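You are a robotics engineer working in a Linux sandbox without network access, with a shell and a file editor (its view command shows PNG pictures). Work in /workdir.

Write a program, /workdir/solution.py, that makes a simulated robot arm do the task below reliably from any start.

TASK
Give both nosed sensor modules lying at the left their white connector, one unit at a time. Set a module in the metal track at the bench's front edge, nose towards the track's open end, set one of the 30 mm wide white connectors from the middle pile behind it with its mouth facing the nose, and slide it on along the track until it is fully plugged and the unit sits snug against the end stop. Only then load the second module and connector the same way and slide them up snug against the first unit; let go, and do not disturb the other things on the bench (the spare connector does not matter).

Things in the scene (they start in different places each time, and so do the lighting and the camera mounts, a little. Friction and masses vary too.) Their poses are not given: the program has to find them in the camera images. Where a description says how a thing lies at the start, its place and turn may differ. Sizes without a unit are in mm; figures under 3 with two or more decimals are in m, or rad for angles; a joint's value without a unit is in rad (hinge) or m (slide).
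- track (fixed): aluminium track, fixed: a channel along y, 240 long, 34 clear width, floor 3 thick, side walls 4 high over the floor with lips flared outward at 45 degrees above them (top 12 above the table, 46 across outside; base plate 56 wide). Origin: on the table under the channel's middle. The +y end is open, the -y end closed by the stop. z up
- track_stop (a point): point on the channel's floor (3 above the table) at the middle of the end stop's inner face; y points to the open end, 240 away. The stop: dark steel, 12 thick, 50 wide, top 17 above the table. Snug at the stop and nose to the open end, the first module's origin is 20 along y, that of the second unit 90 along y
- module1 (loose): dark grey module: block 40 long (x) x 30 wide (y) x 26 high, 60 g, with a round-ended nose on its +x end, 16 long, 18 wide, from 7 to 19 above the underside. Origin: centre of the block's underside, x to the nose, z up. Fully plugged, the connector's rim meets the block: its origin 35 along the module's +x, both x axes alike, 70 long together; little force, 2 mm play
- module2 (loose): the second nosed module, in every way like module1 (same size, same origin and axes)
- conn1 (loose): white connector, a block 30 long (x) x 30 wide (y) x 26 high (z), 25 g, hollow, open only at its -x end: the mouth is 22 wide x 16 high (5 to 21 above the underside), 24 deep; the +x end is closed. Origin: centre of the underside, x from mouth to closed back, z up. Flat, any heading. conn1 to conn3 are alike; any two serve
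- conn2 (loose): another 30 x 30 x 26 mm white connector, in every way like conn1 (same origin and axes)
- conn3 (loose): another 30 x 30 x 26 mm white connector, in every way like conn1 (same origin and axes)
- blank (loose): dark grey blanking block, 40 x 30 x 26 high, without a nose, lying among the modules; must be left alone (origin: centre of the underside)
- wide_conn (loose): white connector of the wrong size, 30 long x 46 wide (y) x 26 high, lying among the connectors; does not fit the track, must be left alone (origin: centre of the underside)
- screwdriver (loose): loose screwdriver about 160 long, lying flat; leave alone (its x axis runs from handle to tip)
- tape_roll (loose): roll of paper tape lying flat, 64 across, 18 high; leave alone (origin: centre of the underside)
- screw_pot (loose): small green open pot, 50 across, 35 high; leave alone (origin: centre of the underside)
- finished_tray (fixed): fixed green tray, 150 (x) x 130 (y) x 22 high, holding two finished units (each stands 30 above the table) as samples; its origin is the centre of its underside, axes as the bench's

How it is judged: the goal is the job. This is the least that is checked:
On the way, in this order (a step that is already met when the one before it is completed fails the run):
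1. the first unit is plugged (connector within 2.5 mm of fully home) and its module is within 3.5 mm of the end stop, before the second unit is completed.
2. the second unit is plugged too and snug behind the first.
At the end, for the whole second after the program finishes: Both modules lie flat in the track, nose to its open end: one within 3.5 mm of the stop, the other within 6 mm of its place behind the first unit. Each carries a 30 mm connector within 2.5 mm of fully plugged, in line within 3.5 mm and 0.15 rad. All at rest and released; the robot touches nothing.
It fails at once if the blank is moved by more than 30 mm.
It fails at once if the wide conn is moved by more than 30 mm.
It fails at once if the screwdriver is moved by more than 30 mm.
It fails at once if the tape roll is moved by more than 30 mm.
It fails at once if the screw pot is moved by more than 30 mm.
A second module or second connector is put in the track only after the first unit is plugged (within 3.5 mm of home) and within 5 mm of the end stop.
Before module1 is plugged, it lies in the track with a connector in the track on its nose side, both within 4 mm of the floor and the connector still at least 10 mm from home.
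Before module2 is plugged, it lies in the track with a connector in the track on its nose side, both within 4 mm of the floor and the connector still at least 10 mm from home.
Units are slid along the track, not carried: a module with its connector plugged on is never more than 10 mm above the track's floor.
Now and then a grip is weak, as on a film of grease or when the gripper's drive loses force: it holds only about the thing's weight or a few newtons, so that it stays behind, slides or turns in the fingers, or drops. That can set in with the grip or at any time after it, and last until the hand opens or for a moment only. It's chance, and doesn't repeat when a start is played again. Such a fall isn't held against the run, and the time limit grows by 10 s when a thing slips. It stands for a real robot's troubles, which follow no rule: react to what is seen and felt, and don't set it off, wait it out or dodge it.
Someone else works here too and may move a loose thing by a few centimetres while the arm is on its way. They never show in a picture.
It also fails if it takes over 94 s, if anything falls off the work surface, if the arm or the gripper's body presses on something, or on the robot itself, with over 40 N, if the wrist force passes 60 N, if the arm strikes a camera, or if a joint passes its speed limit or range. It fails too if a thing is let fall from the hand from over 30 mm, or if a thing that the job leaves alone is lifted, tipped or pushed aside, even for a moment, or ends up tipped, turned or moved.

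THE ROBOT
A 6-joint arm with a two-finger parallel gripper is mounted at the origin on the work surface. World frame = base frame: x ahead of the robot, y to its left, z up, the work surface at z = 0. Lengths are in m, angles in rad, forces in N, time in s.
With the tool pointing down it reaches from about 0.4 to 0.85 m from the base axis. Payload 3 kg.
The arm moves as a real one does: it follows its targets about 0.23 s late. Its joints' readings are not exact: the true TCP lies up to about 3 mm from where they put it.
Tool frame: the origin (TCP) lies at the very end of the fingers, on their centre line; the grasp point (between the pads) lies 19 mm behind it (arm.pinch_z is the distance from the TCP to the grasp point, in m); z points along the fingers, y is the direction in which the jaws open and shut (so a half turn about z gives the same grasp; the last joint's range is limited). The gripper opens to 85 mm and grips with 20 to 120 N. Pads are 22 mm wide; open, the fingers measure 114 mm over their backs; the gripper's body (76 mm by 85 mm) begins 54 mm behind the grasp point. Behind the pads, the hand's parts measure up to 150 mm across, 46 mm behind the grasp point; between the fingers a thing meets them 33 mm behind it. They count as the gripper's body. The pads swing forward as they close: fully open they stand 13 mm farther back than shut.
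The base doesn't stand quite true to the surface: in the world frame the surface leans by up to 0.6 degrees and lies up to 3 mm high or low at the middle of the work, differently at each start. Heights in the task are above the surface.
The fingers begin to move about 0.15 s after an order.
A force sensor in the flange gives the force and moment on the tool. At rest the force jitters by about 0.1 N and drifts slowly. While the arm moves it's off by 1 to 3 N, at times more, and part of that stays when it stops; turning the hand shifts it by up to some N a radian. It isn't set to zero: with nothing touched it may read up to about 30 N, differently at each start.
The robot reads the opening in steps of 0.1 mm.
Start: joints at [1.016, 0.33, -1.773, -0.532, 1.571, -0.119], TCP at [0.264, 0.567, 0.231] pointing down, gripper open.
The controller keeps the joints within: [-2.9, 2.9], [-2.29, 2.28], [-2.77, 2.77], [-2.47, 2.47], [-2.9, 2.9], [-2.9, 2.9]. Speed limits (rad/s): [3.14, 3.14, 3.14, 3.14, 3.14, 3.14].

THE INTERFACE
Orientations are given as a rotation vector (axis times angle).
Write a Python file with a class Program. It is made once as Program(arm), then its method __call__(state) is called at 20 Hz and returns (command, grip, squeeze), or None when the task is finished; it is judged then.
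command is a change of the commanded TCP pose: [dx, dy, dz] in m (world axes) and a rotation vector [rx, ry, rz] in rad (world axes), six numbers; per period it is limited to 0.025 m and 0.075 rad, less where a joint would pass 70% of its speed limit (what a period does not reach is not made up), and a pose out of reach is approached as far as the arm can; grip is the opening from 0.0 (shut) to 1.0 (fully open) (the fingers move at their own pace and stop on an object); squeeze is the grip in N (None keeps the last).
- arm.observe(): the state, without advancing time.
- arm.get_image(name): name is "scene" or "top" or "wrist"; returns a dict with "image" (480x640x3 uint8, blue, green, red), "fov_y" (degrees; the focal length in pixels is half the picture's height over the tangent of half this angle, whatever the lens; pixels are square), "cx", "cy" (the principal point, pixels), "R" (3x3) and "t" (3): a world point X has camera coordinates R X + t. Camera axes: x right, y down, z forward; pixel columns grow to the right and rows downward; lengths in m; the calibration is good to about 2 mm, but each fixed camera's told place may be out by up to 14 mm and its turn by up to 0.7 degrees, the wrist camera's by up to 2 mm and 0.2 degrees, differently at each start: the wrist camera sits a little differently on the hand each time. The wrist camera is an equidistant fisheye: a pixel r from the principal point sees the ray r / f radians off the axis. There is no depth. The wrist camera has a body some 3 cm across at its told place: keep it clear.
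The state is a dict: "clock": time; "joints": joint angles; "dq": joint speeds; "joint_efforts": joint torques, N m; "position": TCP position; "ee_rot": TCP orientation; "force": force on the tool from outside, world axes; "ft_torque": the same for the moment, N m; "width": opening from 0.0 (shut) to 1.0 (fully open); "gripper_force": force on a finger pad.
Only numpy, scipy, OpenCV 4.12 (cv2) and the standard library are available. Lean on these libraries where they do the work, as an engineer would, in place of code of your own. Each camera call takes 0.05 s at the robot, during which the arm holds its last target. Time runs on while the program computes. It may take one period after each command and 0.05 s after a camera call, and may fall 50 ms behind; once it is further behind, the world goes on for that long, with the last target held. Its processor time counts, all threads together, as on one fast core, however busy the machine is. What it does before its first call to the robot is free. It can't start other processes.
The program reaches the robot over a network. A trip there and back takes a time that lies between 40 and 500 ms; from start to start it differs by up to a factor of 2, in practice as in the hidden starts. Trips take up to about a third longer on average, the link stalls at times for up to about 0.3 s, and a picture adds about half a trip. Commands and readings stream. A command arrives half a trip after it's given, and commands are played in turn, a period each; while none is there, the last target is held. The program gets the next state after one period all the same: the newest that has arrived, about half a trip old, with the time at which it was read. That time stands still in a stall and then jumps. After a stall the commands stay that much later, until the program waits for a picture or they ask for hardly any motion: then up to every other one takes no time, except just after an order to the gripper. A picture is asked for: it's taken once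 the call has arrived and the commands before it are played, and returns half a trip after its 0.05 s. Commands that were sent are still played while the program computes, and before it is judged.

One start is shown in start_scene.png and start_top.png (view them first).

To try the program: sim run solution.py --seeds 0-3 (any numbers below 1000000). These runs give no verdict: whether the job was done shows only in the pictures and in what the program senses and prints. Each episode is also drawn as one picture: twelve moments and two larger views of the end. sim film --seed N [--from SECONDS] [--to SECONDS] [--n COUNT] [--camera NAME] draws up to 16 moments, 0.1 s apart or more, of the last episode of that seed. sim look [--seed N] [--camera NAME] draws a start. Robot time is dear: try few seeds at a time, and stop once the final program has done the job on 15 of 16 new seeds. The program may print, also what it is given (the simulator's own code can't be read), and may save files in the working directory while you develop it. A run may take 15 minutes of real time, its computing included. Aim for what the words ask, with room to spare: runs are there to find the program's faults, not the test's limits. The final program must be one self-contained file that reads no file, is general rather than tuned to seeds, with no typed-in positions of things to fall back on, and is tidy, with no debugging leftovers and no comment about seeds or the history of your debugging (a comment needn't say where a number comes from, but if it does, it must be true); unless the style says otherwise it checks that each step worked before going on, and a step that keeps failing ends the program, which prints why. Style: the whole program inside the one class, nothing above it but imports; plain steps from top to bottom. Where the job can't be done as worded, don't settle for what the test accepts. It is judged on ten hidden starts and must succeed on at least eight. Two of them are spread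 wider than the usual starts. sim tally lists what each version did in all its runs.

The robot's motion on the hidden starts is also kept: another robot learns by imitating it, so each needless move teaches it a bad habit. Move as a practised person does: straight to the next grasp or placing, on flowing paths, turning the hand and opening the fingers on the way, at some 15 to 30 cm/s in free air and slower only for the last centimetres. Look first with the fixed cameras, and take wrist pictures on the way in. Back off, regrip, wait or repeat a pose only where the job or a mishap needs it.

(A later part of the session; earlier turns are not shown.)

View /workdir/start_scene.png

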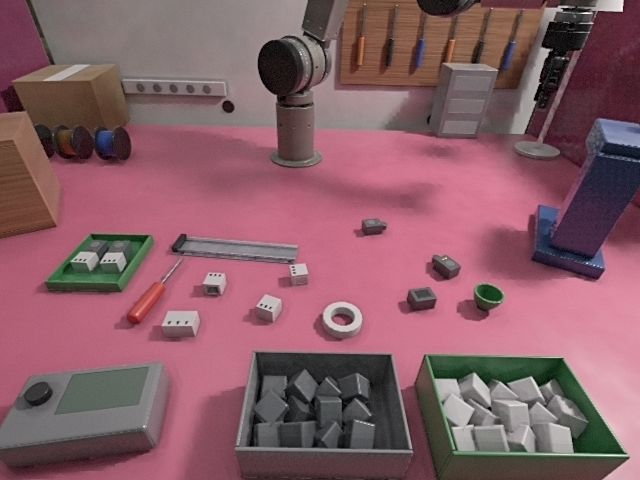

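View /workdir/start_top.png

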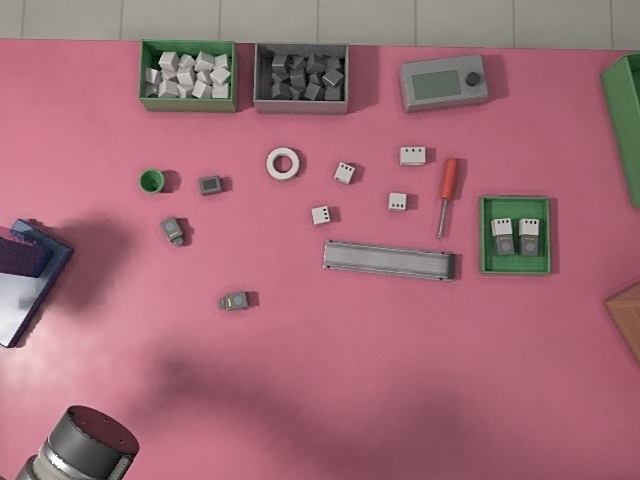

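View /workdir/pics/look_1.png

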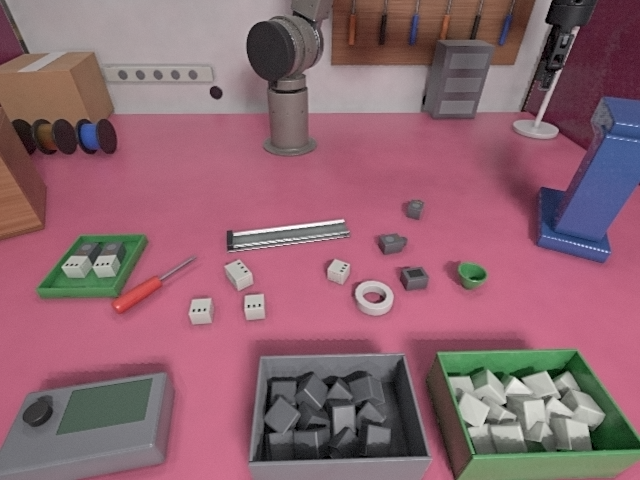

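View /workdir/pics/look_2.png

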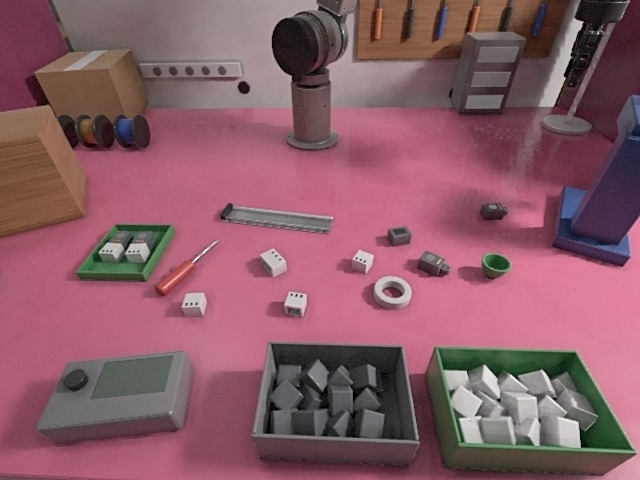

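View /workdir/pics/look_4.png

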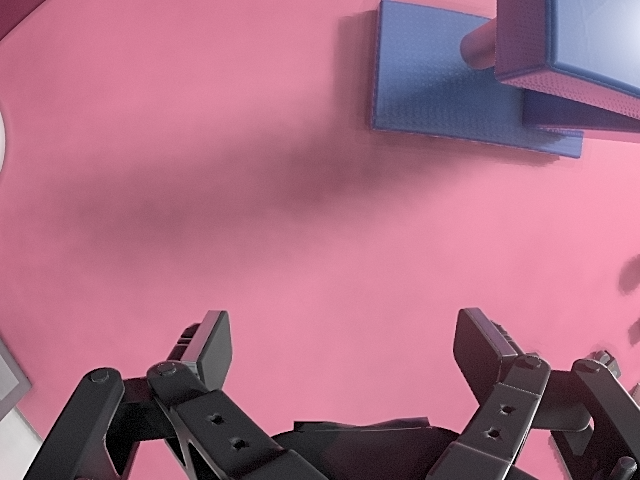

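```bash
cd /workdir; mkdir -p dev data; cat > dev/probe0.py <<'E'
import numpy as np, pickle, time, os
class Program:
    def __init__(s, arm):
        s.arm=arm; s.n=0
    def __call__(s, st):
        if s.n==0:
            print(st, s.arm.pinch_z, [a for a in dir(s.arm) if a[0]!='_'])
            d={'st':st}
            for c in ['top','scene','wrist']:
                d[c]=s.arm.get_image(c); print(c,{k:v for k,v in d[c].items() if k!='image'}, s.arm.observe()['clock'])
            pickle.dump(d,open('/workdir/data/p0_%d.pkl'%int(time.time()*1000),'wb'))
        s.n+=1
        print(st['clock'])
        if s.n>4: return None
        return np.zeros(6),1.0,None
E
sim run dev/probe0.py --seeds 0-1; ls data
```

```text
seed 0: ran (2.02 s)
  peaks (forces smoothed over 0.04 s; joint_speed as a share of its limit): {'wrist_N': 0.02, 'joint_speed': 0.0}
  printed:
    {'clock': 0.0, 'joints': array([ 1.0160297 ,  0.33038193, -1.77326785, -0.53166922,  1.57080012,
           -0.11901678]), 'dq': array([ 1.37929674e-03, -7.93785596e-04, -2.69110912e-03, -1.38196730e-04,
           -2.38449187e-03, -9.89723440e-06]), 'joint_efforts': array([-7.38312436e-02, -4.94673123e+01,  2.29242330e+01, -5.64986303e+00,
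           -2.62672277e-03,  5.24993250e-03]), 'position': array([0.26369908, 0.56638655, 0.2307367 ]), 'ee_rot': array([ 2.64867017e+00,  1.68847363e+00, -1.67852894e-03]), 'force': array([  4.31043309,   7.65366522, -12.77963766]), 'ft_torque': array([ 0.17832232, -0.24177128, -0.08319486]), 'gripper_force': 0.0, 'width': 0.9998126463700234} 0.0187 ['PlanningError', 'get_image', 'observe', 'pinch_z']
    top {'fov_y': 42.41715544275351, 'cx': 315.69219666173365, 'cy': 240.48395037879695, 'R': array([[-0.01302409, -0.99990637, -0.00419746],
           [-0.99357543,  0.01341335, -0.11237418],
           [ 0.11241996,  0.00270692, -0.9936571 ]]), 't': array([0.0514348 , 0.54524619, 1.12206767])} 0.1083
    scene {'fov_y': 69.88094890146535, 'cx': 316.123989339953, 'cy': 241.31164748688926, 'R': array([[-0.02761445,  0.99947579,  0.01689942],
           [ 0.65654427,  0.03088263, -0.75365501],
           [-0.75378184, -0.00971655, -0.65705291]]), 't': array([-0.04294762, -0.31787042,  1.10515691])} 0.2667
    wrist {'fov_y': 62.209142339286515, 'cx': 318.3034383052054, 'cy': 243.32747767790946, 'R': array([[ 0.9064262 , -0.422363  , -0.00101542],
           [-0.40501679, -0.8698767 ,  0.28155982],
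           [-0.11980374, -0.25480194, -0.95954314]]), 't': array([0.01161976, 0.56350597, 0.55508944])} 0.4417
    0.0
    0.4833
    0.5333
    0.5833
    0.6417
seed 1: ran (1.97 s, 0.08 s of it while the program computed)
  peaks (forces smoothed over 0.04 s; joint_speed as a share of its limit): {'wrist_N': 0.02, 'joint_speed': 0.0}
  printed:
    {'clock': 0.0, 'joints': array([ 1.01614014,  0.33038821, -1.77328036, -0.53167643,  1.57080294,
           -0.11899611]), 'dq': array([-0.00056319,  0.00060891, -0.0026294 ,  0.00024219,  0.00275476,
            0.00220533]), 'joint_efforts': array([-2.91411630e-01, -4.91763452e+01,  2.30363863e+01, -5.65658474e+00,
            8.28279198e-03,  1.23608239e-02]), 'position': array([0.26363415, 0.56641304, 0.23072819]), 'ee_rot': array([ 2.64859222e+00,  1.68859114e+00, -1.69676487e-03]), 'force': array([ 0.96543152, -7.74634763, -3.30754075]), 'ft_torque': array([-0.06695926,  0.04085238, -0.09261607]), 'gripper_force': 0.0, 'width': 0.9998126463700234} 0.0187 ['PlanningError', 'get_image', 'observe', 'pinch_z']
    top {'fov_y': 42.41715544275351, 'cx': 315.69219666173365, 'cy': 240.48395037879695, 'R': array([[-0.01984078, -0.99977319, -0.00774087],
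           [-0.99324544,  0.02059536, -0.11418983],
           [ 0.11432336,  0.00542297, -0.99342879]]), 't': array([0.07897227, 0.53038269, 1.13582862])} 0.175
    scene {'fov_y': 69.88094890146535, 'cx': 316.123989339953, 'cy': 241.31164748688926, 'R': array([[ 0.02824958,  0.9995459 ,  0.01048566],
           [ 0.62358188, -0.00942355, -0.78170125],
           [-0.78124747,  0.0286214 , -0.62356492]]), 't': array([-0.08155658, -0.31507623,  1.08998903])} 0.2917
    wrist {'fov_y': 62.209142339286515, 'cx': 318.3034383052054, 'cy': 243.32747767790946, 'R': array([[ 0.90646956, -0.42226995, -0.00101646],
           [-0.40492709, -0.86991812,  0.28156086],
           [-0.11977893, -0.25481475, -0.95954283]]), 't': array([0.01161887, 0.56350486, 0.55508962])} 0.425
    0.0
    0.4667
    0.525
    0.5667
    0.625
seed 0 drawn, picture: /workdir/pics/film_2_0.png
seed 1 drawn, picture: /workdir/pics/film_2_1.png
2 run
p0_1799217228943.pkl
p0_1799217231451.pkl
```

```bash
cd /workdir; cat > dev/a.py <<'E'
import pickle,glob,cv2,numpy as np
from scipy.spatial.transform import Rotation as Ro
np.set_printoptions(precision=4,suppress=True)
out=[]
for f in sorted(glob.glob('data/p0_*')):
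    d=pickle.load(open(f,'rb')); st=d['st']; w=d['wrist']
    Rt=Ro.from_rotvec(st['ee_rot']).as_matrix(); C=-w['R'].T@w['t']
    print(Rt); print('cam in tool',Rt.T@(C-st['position'])); print(Rt.T@w['R'].T)
    for c in ['top','scene']: print(c,-d[c]['R'].T@d[c]['t'])
    out.append(cv2.resize(d['top']['image'][120:340,110:570],None,fx=3,fy=3,interpolation=cv2.INTER_CUBIC))
cv2.imwrite('pics/a.png',np.vstack(out))
E
python3 dev/a.py; for s in 2 3 4 5 6 7 8 9 10; do sim look --seed $s --camera top; done
```

View /workdir/pics/a.png

```text
[[ 0.422   0.9066 -0.0006]
 [ 0.9066 -0.422  -0.001 ]
 [-0.0012 -0.0001 -1.    ]]
cam in tool [ 0.0721 -0.011  -0.1433]
[[-0.0003 -0.9599 -0.2804]
 [ 1.     -0.     -0.0009]
 [ 0.0009 -0.2804  0.9599]]
top [0.3985 0.0619 1.1895]
scene [1.0503 0.0474 0.4342]
[[ 0.4221  0.9066 -0.0006]
 [ 0.9066 -0.4221 -0.001 ]
 [-0.0012 -0.0001 -1.    ]]
cam in tool [ 0.0721 -0.011  -0.1433]
[[-0.0003 -0.9599 -0.2804]
 [ 1.     -0.     -0.0009]
 [ 0.0009 -0.2804  0.9599]]
top [0.4163 0.0411 1.1764]
scene [1.0406 0.0635 0.4873]
picture: /workdir/pics/look_5.png
picture: /workdir/pics/look_6.png
picture: /workdir/pics/look_7.png
picture: /workdir/pics/look_8.png
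picture: /workdir/pics/look_9.png
picture: /workdir/pics/look_10.png
picture: /workdir/pics/look_11.png
picture: /workdir/pics/look_12.png
picture: /workdir/pics/look_13.png
```

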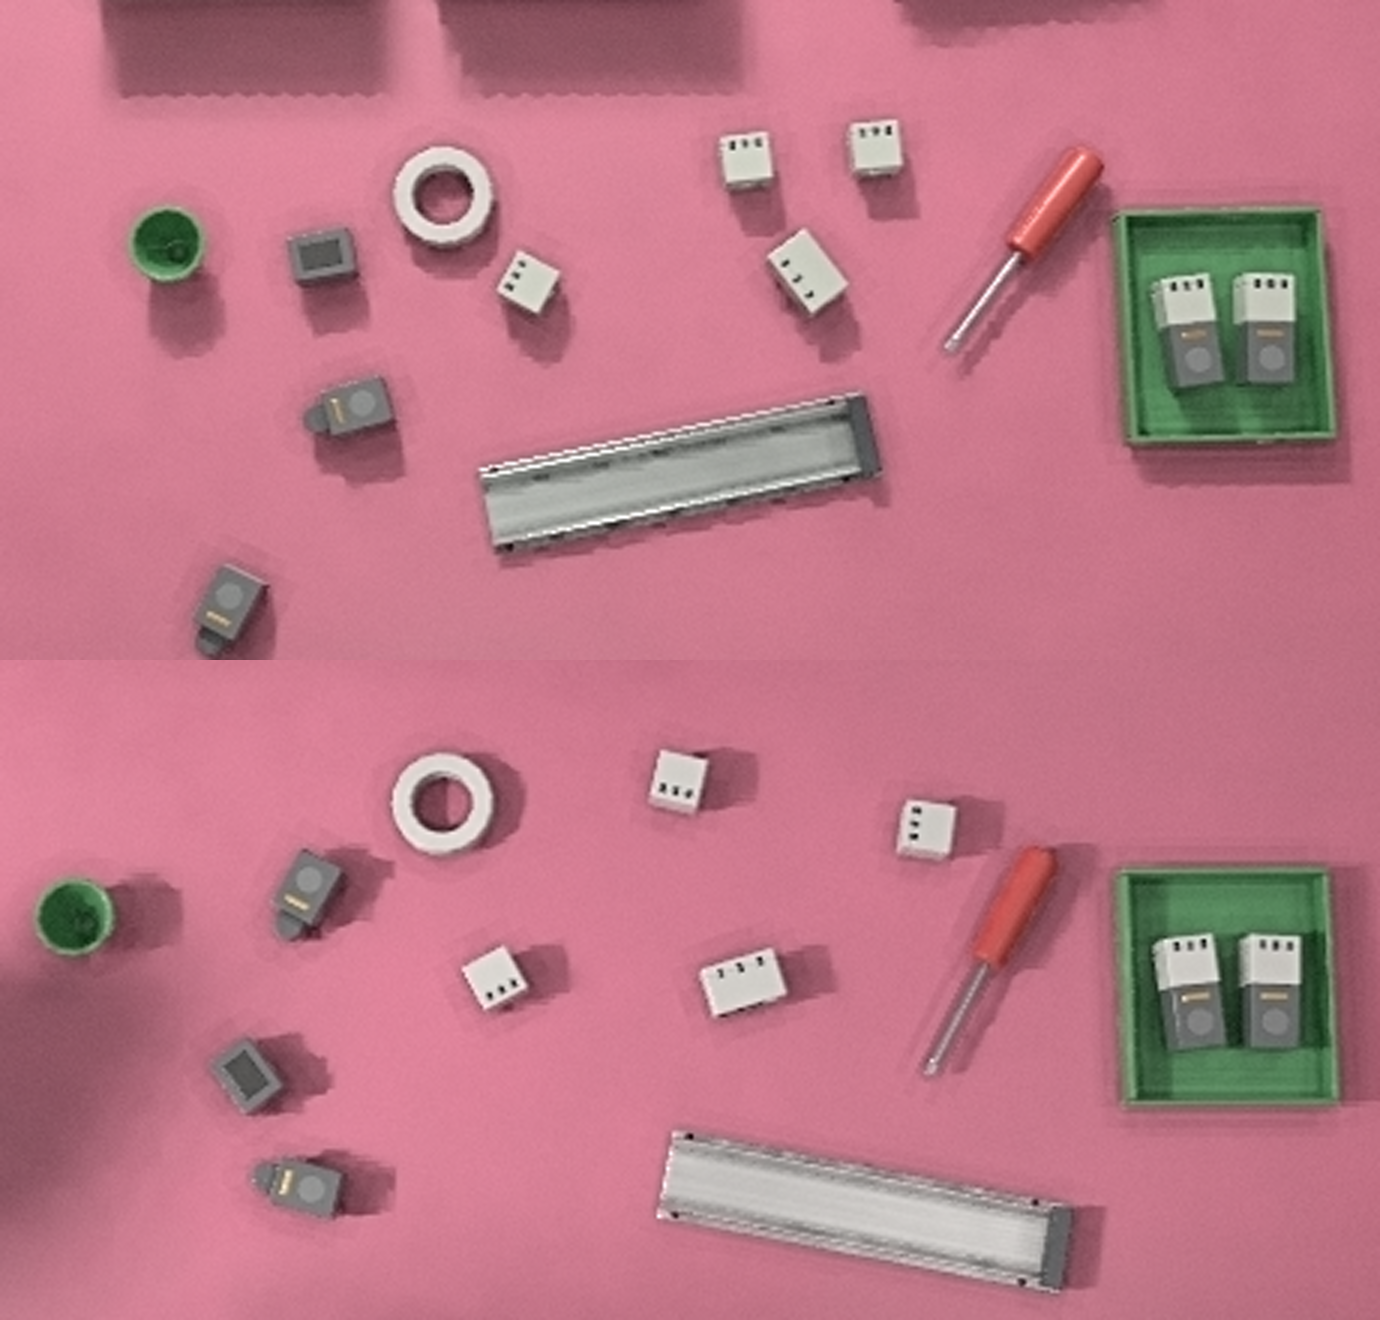

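```bash
cd /workdir; python3 -c "
import cv2,numpy as np
I=[cv2.imread('pics/look_%d.png'%i) for i in range(5,14)]
cv2.imwrite('pics/a.png',np.vstack([np.hstack(I[i:i+3]) for i in (0,3,6)]))"
```

View /workdir/pics/a.png

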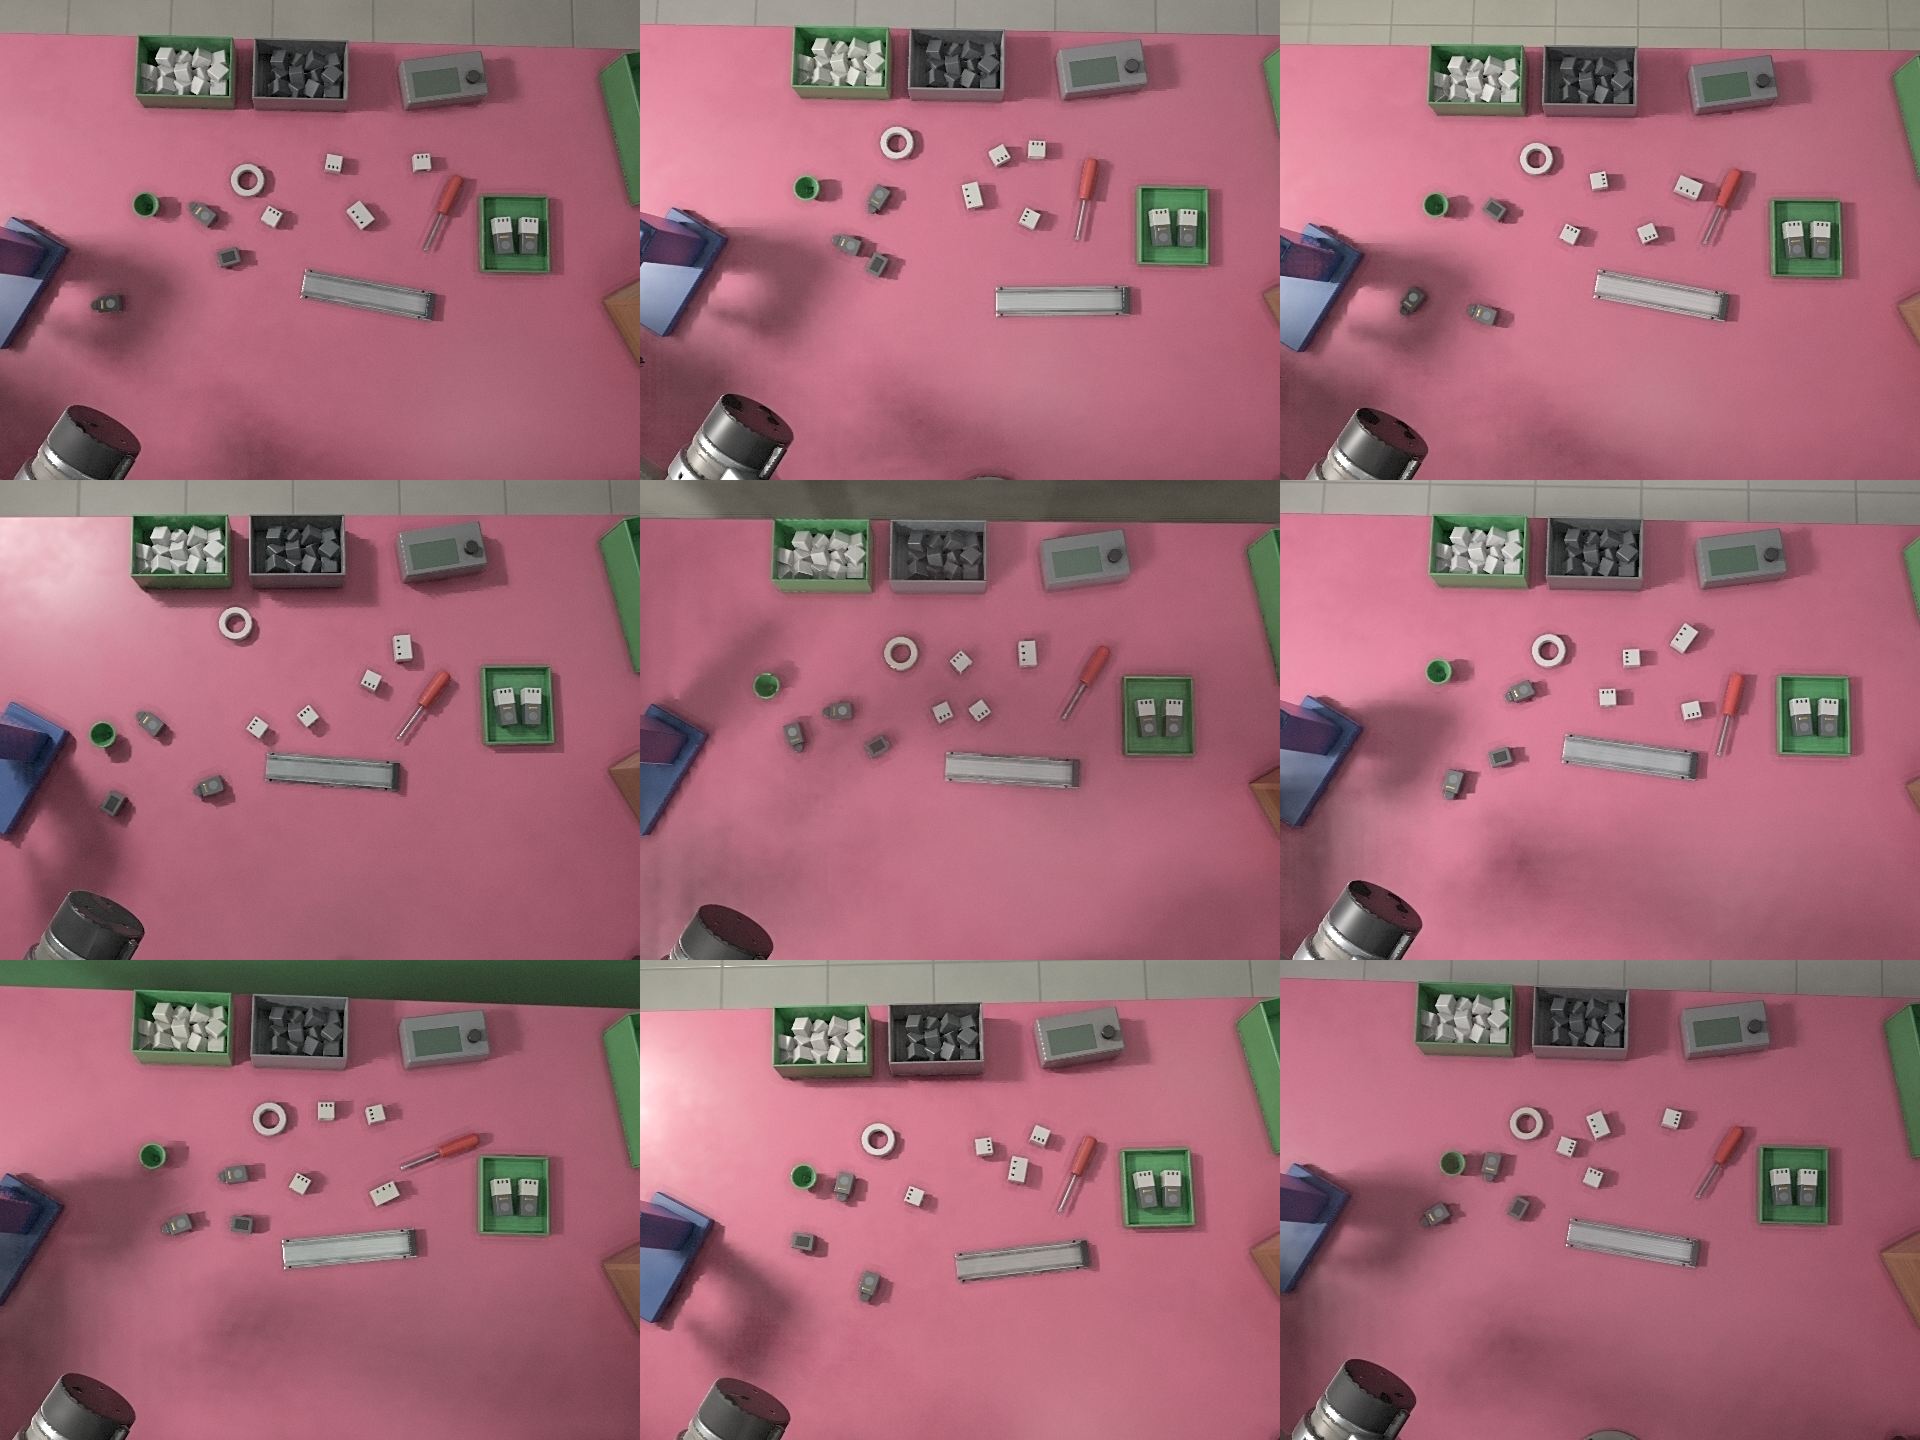

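```bash
cd /workdir; cat > dev/a.py <<'E'
import pickle,glob,cv2,numpy as np
np.set_printoptions(precision=4,suppress=True)
d=pickle.load(open(sorted(glob.glob('data/p0_*'))[0],'rb'))
def bp(c,u,v,z):
    f=240/np.tan(np.radians(c['fov_y']/2)); r=c['R'].T@np.array([(u-c['cx'])/f,(v-c['cy'])/f,1]); C=-c['R'].T@c['t']
    return C+r*(z-C[2])/r[2]
for n,(u,v) in dict(m1=(355,405),m2=(232,600),c=(530,283),c2=(747,158),stop=(850,438),op=(490,510),tray=(1225,325),bin=(300,-20)).items():
    print(n,bp(d['top'],110+u/3,120+v/3,0.026))
cv2.imwrite('pics/a.png',np.hstack([d[c]['image'] for c in ('top','scene','wrist')]))
E
python3 dev/a.py
```

View /workdir/pics/a.png

```text
m1 [0.5082 0.2339 0.026 ]
m2 [0.3878 0.3111 0.026 ]
c [0.5837 0.1225 0.026 ]
c2 [ 0.6615 -0.0174  0.026 ]
stop [ 0.481 -0.077  0.026]
op [0.4405 0.1496 0.026 ]
tray [ 0.5476 -0.3158  0.026 ]
bin [0.7852 0.2685 0.026 ]
```

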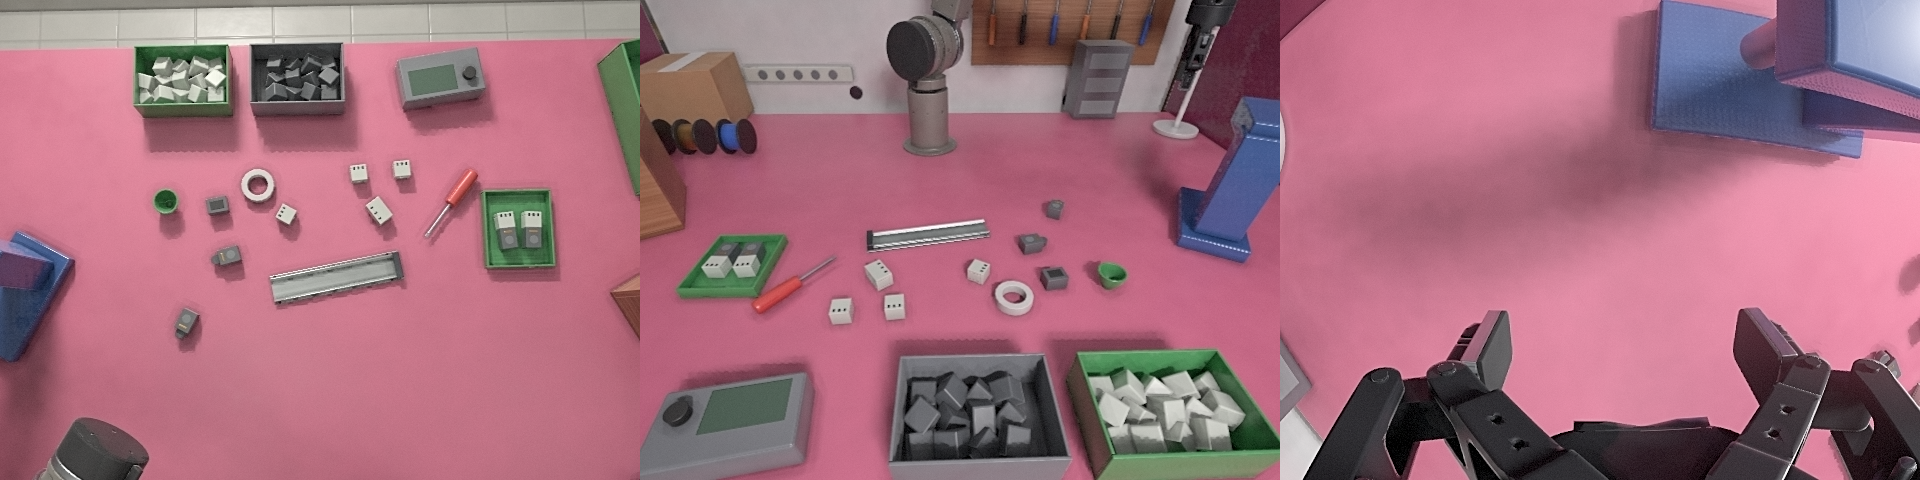

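```bash
cd /workdir; cat > dev/probe1.py <<'E'
import numpy as np, pickle, time, os
from scipy.spatial.transform import Rotation as Ro
class Program:
    def __init__(s, arm):
        s.arm=arm; s.g=s.run(); s.log=[]; s.pics=[]; s.grip=1.0; s.p=None
    def __call__(s, st):
        s.st=st
        if s.p is None:
            s.p=st['position'].copy(); s.R=Ro.from_rotvec(st['ee_rot']); s.yaw=np.arctan2(*s.R.as_matrix()[1::-1,0])
        try: p,yaw=next(s.g)
        except StopIteration:
            pickle.dump((s.log,s.pics),open('/workdir/data/p1.pkl','wb')); return None
        R=Ro.from_euler('z',yaw)*Ro.from_euler('x',np.pi)
        c=np.r_[p-s.p,(R*s.R.inv()).as_rotvec()]; s.p=p.copy(); s.R=R; s.yaw=yaw
        s.log.append((st,p.copy(),yaw,s.grip))
        return c,s.grip,20
    def go(s,p,yaw,v=0.25):
        p0=s.p.copy(); y0=s.yaw; p=np.array(p)
        n=int(max(np.linalg.norm(p-p0)/v*1.5,abs(yaw-y0)/1.3*1.5,0.4)/0.05)
        for i in range(1,n+1):
            u=i/n; u=u*u*(3-2*u); yield p0+(p-p0)*u,y0+(yaw-y0)*u
    def wait(s,n):
        for i in range(n): yield s.p,s.yaw
    def pic(s,name):
        t=s.st['clock']; im=s.arm.get_image('wrist'); s.pics.append((name,im,s.arm.observe(),s.p.copy(),s.yaw)); print(name,t,s.arm.observe()['clock'])
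    def run(s):
        s.pic('start')
        s.grip=0.6
        yield from s.go([0.508,0.234,0.12],1.8); s.pic('m_moving')
        yield from s.wait(12); s.pic('m120')
        yield from s.go([0.508,0.234,0.06],1.8); s.pic('m60mov')
        yield from s.wait(12); s.pic('m60')
        yield from s.go([0.584,0.1225,0.10],1.0); s.pic('c100')
        yield from s.go([0.584,0.1225,0.05],1.0); s.pic('c50')
        yield from s.go([0.47,-0.03,0.08],1.75); yield from s.wait(10); s.pic('t80')
        yield from s.go([0.47,-0.03,0.045],1.75); yield from s.wait(10); s.pic('t45')
        yield from s.go([0.47,-0.03,0.08],-1.4); yield from s.wait(10); s.pic('t80r')
        s.grip=0.36
        yield from s.go([0.47,-0.03,0.045],-1.4); yield from s.wait(10); s.pic('t45r')
        s.grip=0
        yield from s.go([0.40,-0.06,0.04],-1.4)
        yield from s.go([0.40,-0.06,0.010],-1.4); yield from s.wait(10); s.pic('shut')
        f0=s.st['force'][2]
        while s.st['force'][2]-f0<6 and s.p[2]>-0.01: yield s.p-[0,0,0.0002],s.yaw
        yield from s.wait(20)
        yield from s.go([0.40,-0.06,0.03],-1.4)
E
sim run dev/probe1.py --seeds 1; cat > dev/a.py <<'E'
import pickle,glob,cv2,numpy as np
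np.set_printoptions(precision=2,suppress=True,linewidth=200)
log,pics=pickle.load(open('data/p1.pkl','rb'))
I=[p[1]['image'] for p in pics]
cv2.imwrite('pics/a.png',np.vstack([np.hstack(I[i:i+3]) for i in (0,3,6,9)]))
for i,(st,p,y,g) in enumerate(log):
    if i<110 and i%3==0 or i>len(log)-85 and i%2==0: print(i,'%.3f'%st['clock'],p*1e3,(st['position']-p)*1e3,st['force'],'%.3f'%st['width'],'%.1f'%st['gripper_force'])
E
python3 dev/a.py
```

View /workdir/pics/a.png

```text
seed 1: stopped at 19.37 s: the force at the wrist passed 60 N (19.37 s)
  peaks (forces smoothed over 0.04 s; joint_speed as a share of its limit): {'wrist_N': 60.24, 'joint_speed': 0.41}
  printed:
    start 0.0 0.0917
    m_moving 2.65 2.7917
    m120 3.3833 3.525
    m60mov 3.925 4.0583
    m60 4.6583 4.8
    c100 5.6917 5.8333
    c50 6.2333 6.3667
    t80 8.0083 8.15
    t45 9.0583 9.175
    t80r 13.275 13.4
    t45r 14.3083 14.4333
    shut 15.7917 15.9
seed 1 drawn, picture: /workdir/pics/film_3_1.png
1 run
Traceback (most recent call last):
  File "/workdir/dev/a.py", line 3, in <module>
    log,pics=pickle.load(open('data/p1.pkl','rb'))
                         ~~~~^^^^^^^^^^^^^^^^^^^^
FileNotFoundError: [Errno 2] No such file or directory: 'data/p1.pkl'
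```

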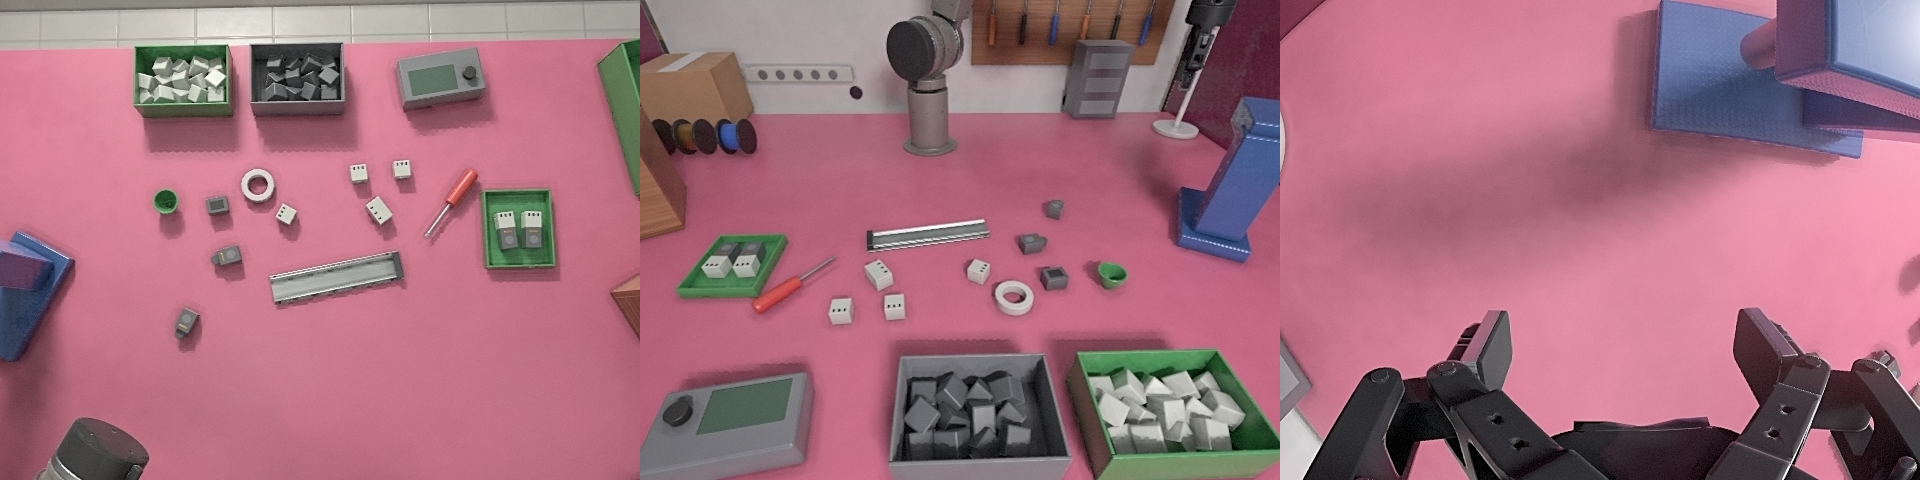

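```bash
cd /workdir; python3 - <<'E'
s=open('dev/probe1.py').read()
s=s.replace("""        yield from s.wait(20)
""","""        pickle.dump((s.log,s.pics),open('/workdir/data/p1.pkl','wb'))
        yield np.r_[s.p[:2],s.st['position'][2]+0.0003],s.yaw
        yield from s.wait(20)
""").replace("f0<6","f0<3").replace("0.0002]","0.00015]").replace("        f0=s.st","        pickle.dump((s.log,s.pics),open('/workdir/data/p1.pkl','wb'))\n        f0=s.st").replace("0.010]","0.006]")
open('dev/probe1.py','w').write(s)
E
sim run dev/probe1.py --seeds 1;python3 dev/a.py
```

View /workdir/pics/a.png

```text
seed 1: ran (21.31 s)
  peaks (forces smoothed over 0.04 s; joint_speed as a share of its limit): {'wrist_N': 24.12, 'joint_speed': 0.41}
  printed:
    start 0.0 0.0917
    m_moving 2.65 2.7917
    m120 3.3833 3.525
    m60mov 3.925 4.0583
    m60 4.6583 4.8
    c100 5.6917 5.8333
    c50 6.2333 6.3667
    t80 8.0083 8.15
    t45 9.0583 9.175
    t80r 13.275 13.4
    t45r 14.3083 14.4333
    shut 15.7917 15.9
seed 1 drawn, picture: /workdir/pics/film_4_1.png
1 run
0 0.000 [263.91 566.03 230.6 ] [-0.28  0.38  0.13] [ 0.97 -7.75 -3.31] 1.000 0.0
3 0.233 [267.91 560.6  228.79] [-4.27  5.81  1.94] [ 0.99 -7.92 -3.25] 1.000 0.0
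6 0.392 [276.18 549.35 225.04] [-12.55  17.06   5.67] [ 0.87 -7.64 -3.32] 0.884 0.0
9 0.542 [288.14 533.08 219.63] [-21.7   28.9    9.41] [ 1.04 -6.81 -3.32] 0.633 0.0
12 0.700 [303.17 512.63 212.81] [-28.02  38.16  12.82] [ 0.71 -7.18 -4.29] 0.600 0.0
15 0.842 [320.7  488.79 204.87] [-34.76  47.77  16.09] [ 0.88 -7.16 -2.18] 0.600 0.0
18 1.000 [340.11 462.38 196.07] [-38.99  53.91  18.11] [ 0.73 -7.24 -2.13] 0.600 0.0
21 1.142 [360.82 434.21 186.69] [-43.65  60.6   20.32] [ 0.04 -6.44 -3.86] 0.600 0.0
24 1.300 [382.22 405.09 176.99] [-45.    62.8   21.02] [ 0.92 -6.34 -1.7 ] 0.600 0.0
27 1.442 [403.73 375.84 167.25] [-47.25  66.11  22.1 ] [ 2.98 -6.4  -4.04] 0.600 0.0
30 1.592 [424.73 347.27 157.73] [-46.99  66.17  23.13] [ 1.21 -4.98 -4.34] 0.600 0.0
33 1.742 [444.65 320.18 148.71] [-44.91  64.77  26.12] [ 0.93 -6.36 -3.56] 0.600 0.0
36 1.892 [462.87 295.4  140.45] [-42.07  61.04  25.27] [ 1.66 -6.27 -2.46] 0.600 0.0
39 2.050 [478.8  273.72 133.23] [-36.85  53.96  22.97] [ 2.44 -5.84 -3.31] 0.600 0.0
42 2.200 [491.85 255.97 127.32] [-31.51  46.6   20.58] [ 3.01 -5.45 -4.11] 0.600 0.0
45 2.333 [501.41 242.96 122.98] [-26.66  39.67  18.27] [ 2.75 -5.74 -2.92] 0.600 0.0
48 2.492 [506.9  235.49 120.5 ] [-19.23  26.72  12.82] [ 2.35 -4.62 -3.38] 0.600 0.0
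51 2.650 [508. 234. 120.] [-11.93  12.67   6.39] [ 2.63 -5.34 -2.61] 0.600 0.0
54 2.933 [508. 234. 120.] [-1.86  1.31  1.53] [ 1.5  -5.32 -2.95] 0.600 0.0
57 3.075 [508. 234. 120.] [-0.57  0.29  0.85] [ 1.97 -5.04 -2.7 ] 0.600 0.0
60 3.233 [508. 234. 120.] [-0.04  0.    0.63] [ 2.46 -4.9  -3.18] 0.600 0.0
63 3.383 [508.   234.   117.42] [ 0.14 -0.05  3.14] [ 2.03 -4.96 -3.18] 0.600 0.0
66 3.675 [508. 234.  90.] [ 0.2   0.2  30.46] [ 2.15 -5.06 -2.97] 0.600 0.0
69 3.825 [508.   234.    62.58] [ 2.66  0.97 52.71] [ 2.43 -5.5  -3.34] 0.600 0.0
72 4.108 [508. 234.  60.] [ 4.75  1.6  16.58] [ 3.55 -5.07 -3.84] 0.600 0.0
75 4.258 [508. 234.  60.] [3.07 1.09 6.25] [ 2.65 -5.96 -2.82] 0.600 0.0
78 4.400 [508. 234.  60.] [1.67 0.65 2.71] [ 2.14 -5.41 -3.11] 0.600 0.0
81 4.550 [508. 234.  60.] [0.91 0.43 1.4 ] [ 2.69 -5.39 -3.33] 0.600 0.0
84 4.850 [510.61 230.18  61.37] [-2.24  4.08 -0.64] [ 2.83 -5.29 -2.67] 0.600 0.0
87 5.000 [522.33 212.97  67.54] [-13.84  20.88  -6.86] [ 1.83 -5.59 -2.52] 0.600 0.0
90 5.142 [539.69 187.5   76.68] [-28.75  40.2  -16.31] [ 3.08 -4.52 -1.92] 0.600 0.0
93 5.292 [558.46 159.97  86.56] [-40.05  52.26 -24.58] [ 1.07 -6.11 -3.45] 0.600 0.0
96 5.433 [574.41 136.57  94.95] [-41.54  55.25 -25.76] [ 1.72 -6.56 -4.55] 0.600 0.0
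99 5.592 [583.32 123.49  99.64] [-32.06  42.06 -21.12] [ 1.41 -5.51 -3.86] 0.600 0.0
102 5.892 [584.   122.5   92.19] [-8.33  6.8  -0.94] [ 0.82 -7.17 -3.8 ] 0.600 0.0
105 6.042 [584.   122.5   65.82] [-3.66  1.79 28.7 ] [ 1.37 -7.82 -2.92] 0.600 0.0
108 6.175 [584.  122.5  50. ] [-1.48  0.73 41.33] [ 0.03 -7.6  -2.25] 0.600 0.0
284 15.633 [400. -60.   6.] [-2.04  2.56  1.8 ] [-4.56 -3.96 -3.58] 0.000 0.0
286 15.733 [400. -60.   6.] [-2.2   1.99  0.68] [-4.62 -2.72 -3.43] 0.000 0.0
288 15.950 [400.  -60.    5.7] [-0.55  0.68  0.8 ] [-5.03 -3.38 -3.26] 0.000 0.0
290 16.058 [400.  -60.    5.4] [-0.22  0.43  1.11] [-5.15 -3.77 -3.15] 0.000 0.0
292 16.150 [400.  -60.    5.1] [-0.07  0.32  1.32] [-4.78 -3.67 -3.03] 0.000 0.0
294 16.258 [400.  -60.    4.8] [0.05 0.25 1.42] [-5.13 -3.53 -2.76] 0.000 0.0
296 16.358 [400.  -60.    4.5] [0.12 0.21 1.48] [-5.01 -3.54 -3.04] 0.000 0.0
298 16.450 [400.  -60.    4.2] [0.15 0.2  1.52] [-4.65 -3.58 -2.9 ] 0.000 0.0
300 16.550 [400.  -60.    3.9] [0.17 0.19 1.54] [-5.17 -3.19 -2.91] 0.000 0.0
302 16.650 [400.  -60.    3.6] [0.19 0.2  1.54] [-4.83 -3.12 -2.66] 0.000 0.0
304 16.750 [400.  -60.    3.3] [0.2  0.19 1.55] [-5.28 -3.26 -2.3 ] 0.000 0.0
306 16.858 [400. -60.   3.] [0.2  0.19 1.52] [-4.85 -3.11 -2.84] 0.000 0.0
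308 16.950 [400.  -60.    2.7] [0.21 0.18 1.55] [-5.22 -3.57 -2.78] 0.000 0.0
310 17.058 [400.  -60.    2.4] [0.21 0.18 1.52] [-4.88 -3.72 -2.43] 0.000 0.0
312 17.158 [400.  -60.    2.1] [0.21 0.18 1.52] [-4.72 -3.15 -2.38] 0.000 0.0
314 17.250 [400.  -60.    1.8] [0.21 0.19 1.55] [-4.65 -2.99 -2.76] 0.000 0.0
316 17.358 [400.  -60.    1.5] [0.17 0.08 1.52] [-4.07 -3.37 -3.06] 0.000 0.0
318 17.458 [400.  -60.    1.2] [ 0.14 -0.05  1.53] [-4.14 -3.28 -2.62] 0.000 0.0
320 17.517 [400.  -60.    0.9] [ 0.13 -0.05  1.65] [-4.03 -3.48 -2.97] 0.000 0.0
322 17.658 [400.  -60.    0.6] [ 0.13 -0.05  1.54] [-4.65 -3.22 -3.2 ] 0.000 0.0
324 17.758 [400.  -60.    0.3] [ 0.13 -0.05  1.59] [-4.34 -2.73 -3.08] 0.000 0.0
326 17.850 [400. -60.  -0.] [ 0.14 -0.05  1.66] [-4.01 -2.59 -2.63] 0.000 0.0
328 17.958 [400.  -60.   -0.3] [ 0.14 -0.05  1.67] [-4.52 -2.71 -3.23] 0.000 0.0
330 18.058 [400.  -60.   -0.6] [ 0.13 -0.06  1.67] [-4.22 -2.92 -2.83] 0.000 0.0
332 18.142 [400.  -60.   -0.9] [ 0.13 -0.05  1.72] [-4.25 -3.6  -2.85] 0.000 0.0
334 18.250 [400.  -60.   -1.2] [ 0.13 -0.04  1.7 ] [-3.99 -3.82 -2.4 ] 0.000 0.0
336 18.350 [400.  -60.   -1.5] [ 0.13 -0.04  1.7 ] [-4.14 -3.77 -2.39] 0.000 0.0
338 18.450 [400.  -60.   -1.8] [ 0.13 -0.05  1.7 ] [-5.02 -3.58 -2.51] 0.000 0.0
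340 18.550 [400.   -60.     0.08] [ 0.2  -0.07 -0.33] [-8.97 -1.88  6.11] 0.000 4.4
342 18.658 [400.   -60.     0.08] [ 0.28 -0.08 -0.39] [-15.42   0.65  17.73] 0.000 10.1
344 18.750 [400.   -60.     0.08] [ 0.31 -0.09 -0.38] [-16.31   1.01  17.68] 0.000 10.1
346 18.842 [400.   -60.     0.08] [ 0.31 -0.09 -0.38] [-16.46   1.26  17.52] 0.000 10.1
348 18.958 [400.   -60.     0.08] [ 0.31 -0.1  -0.38] [-16.09   0.94  17.51] 0.000 10.1
350 19.050 [400.   -60.     0.08] [ 0.31 -0.09 -0.38] [-16.23   1.37  17.52] 0.000 10.1
352 19.158 [400.   -60.     0.08] [ 0.31 -0.1  -0.38] [-16.37   1.06  17.58] 0.000 10.1
354 19.258 [400.   -60.     0.08] [ 0.31 -0.1  -0.38] [-16.48   0.76  17.48] 0.000 10.1
356 19.350 [400.   -60.     0.08] [ 0.31 -0.1  -0.38] [-16.4    1.21  17.52] 0.000 10.1
358 19.450 [400.   -60.     0.08] [ 0.31 -0.09 -0.38] [-16.29   0.68  17.71] 0.000 10.1
360 19.558 [400.   -60.     1.37] [ 0.31 -0.1  -1.66] [-16.42   0.95  17.58] 0.000 10.1
362 19.658 [400.   -60.     9.55] [ 0.31 -0.09 -9.85] [-16.51   0.84  17.75] 0.000 10.1
364 19.758 [400.   -60.    20.53] [  0.55  -0.2  -20.43] [-5.35 -3.84 -3.65] 0.000 0.0
366 19.850 [400.   -60.    28.71] [  1.4   -0.49 -25.86] [-4.22 -3.9  -4.56] 0.000 0.0
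```

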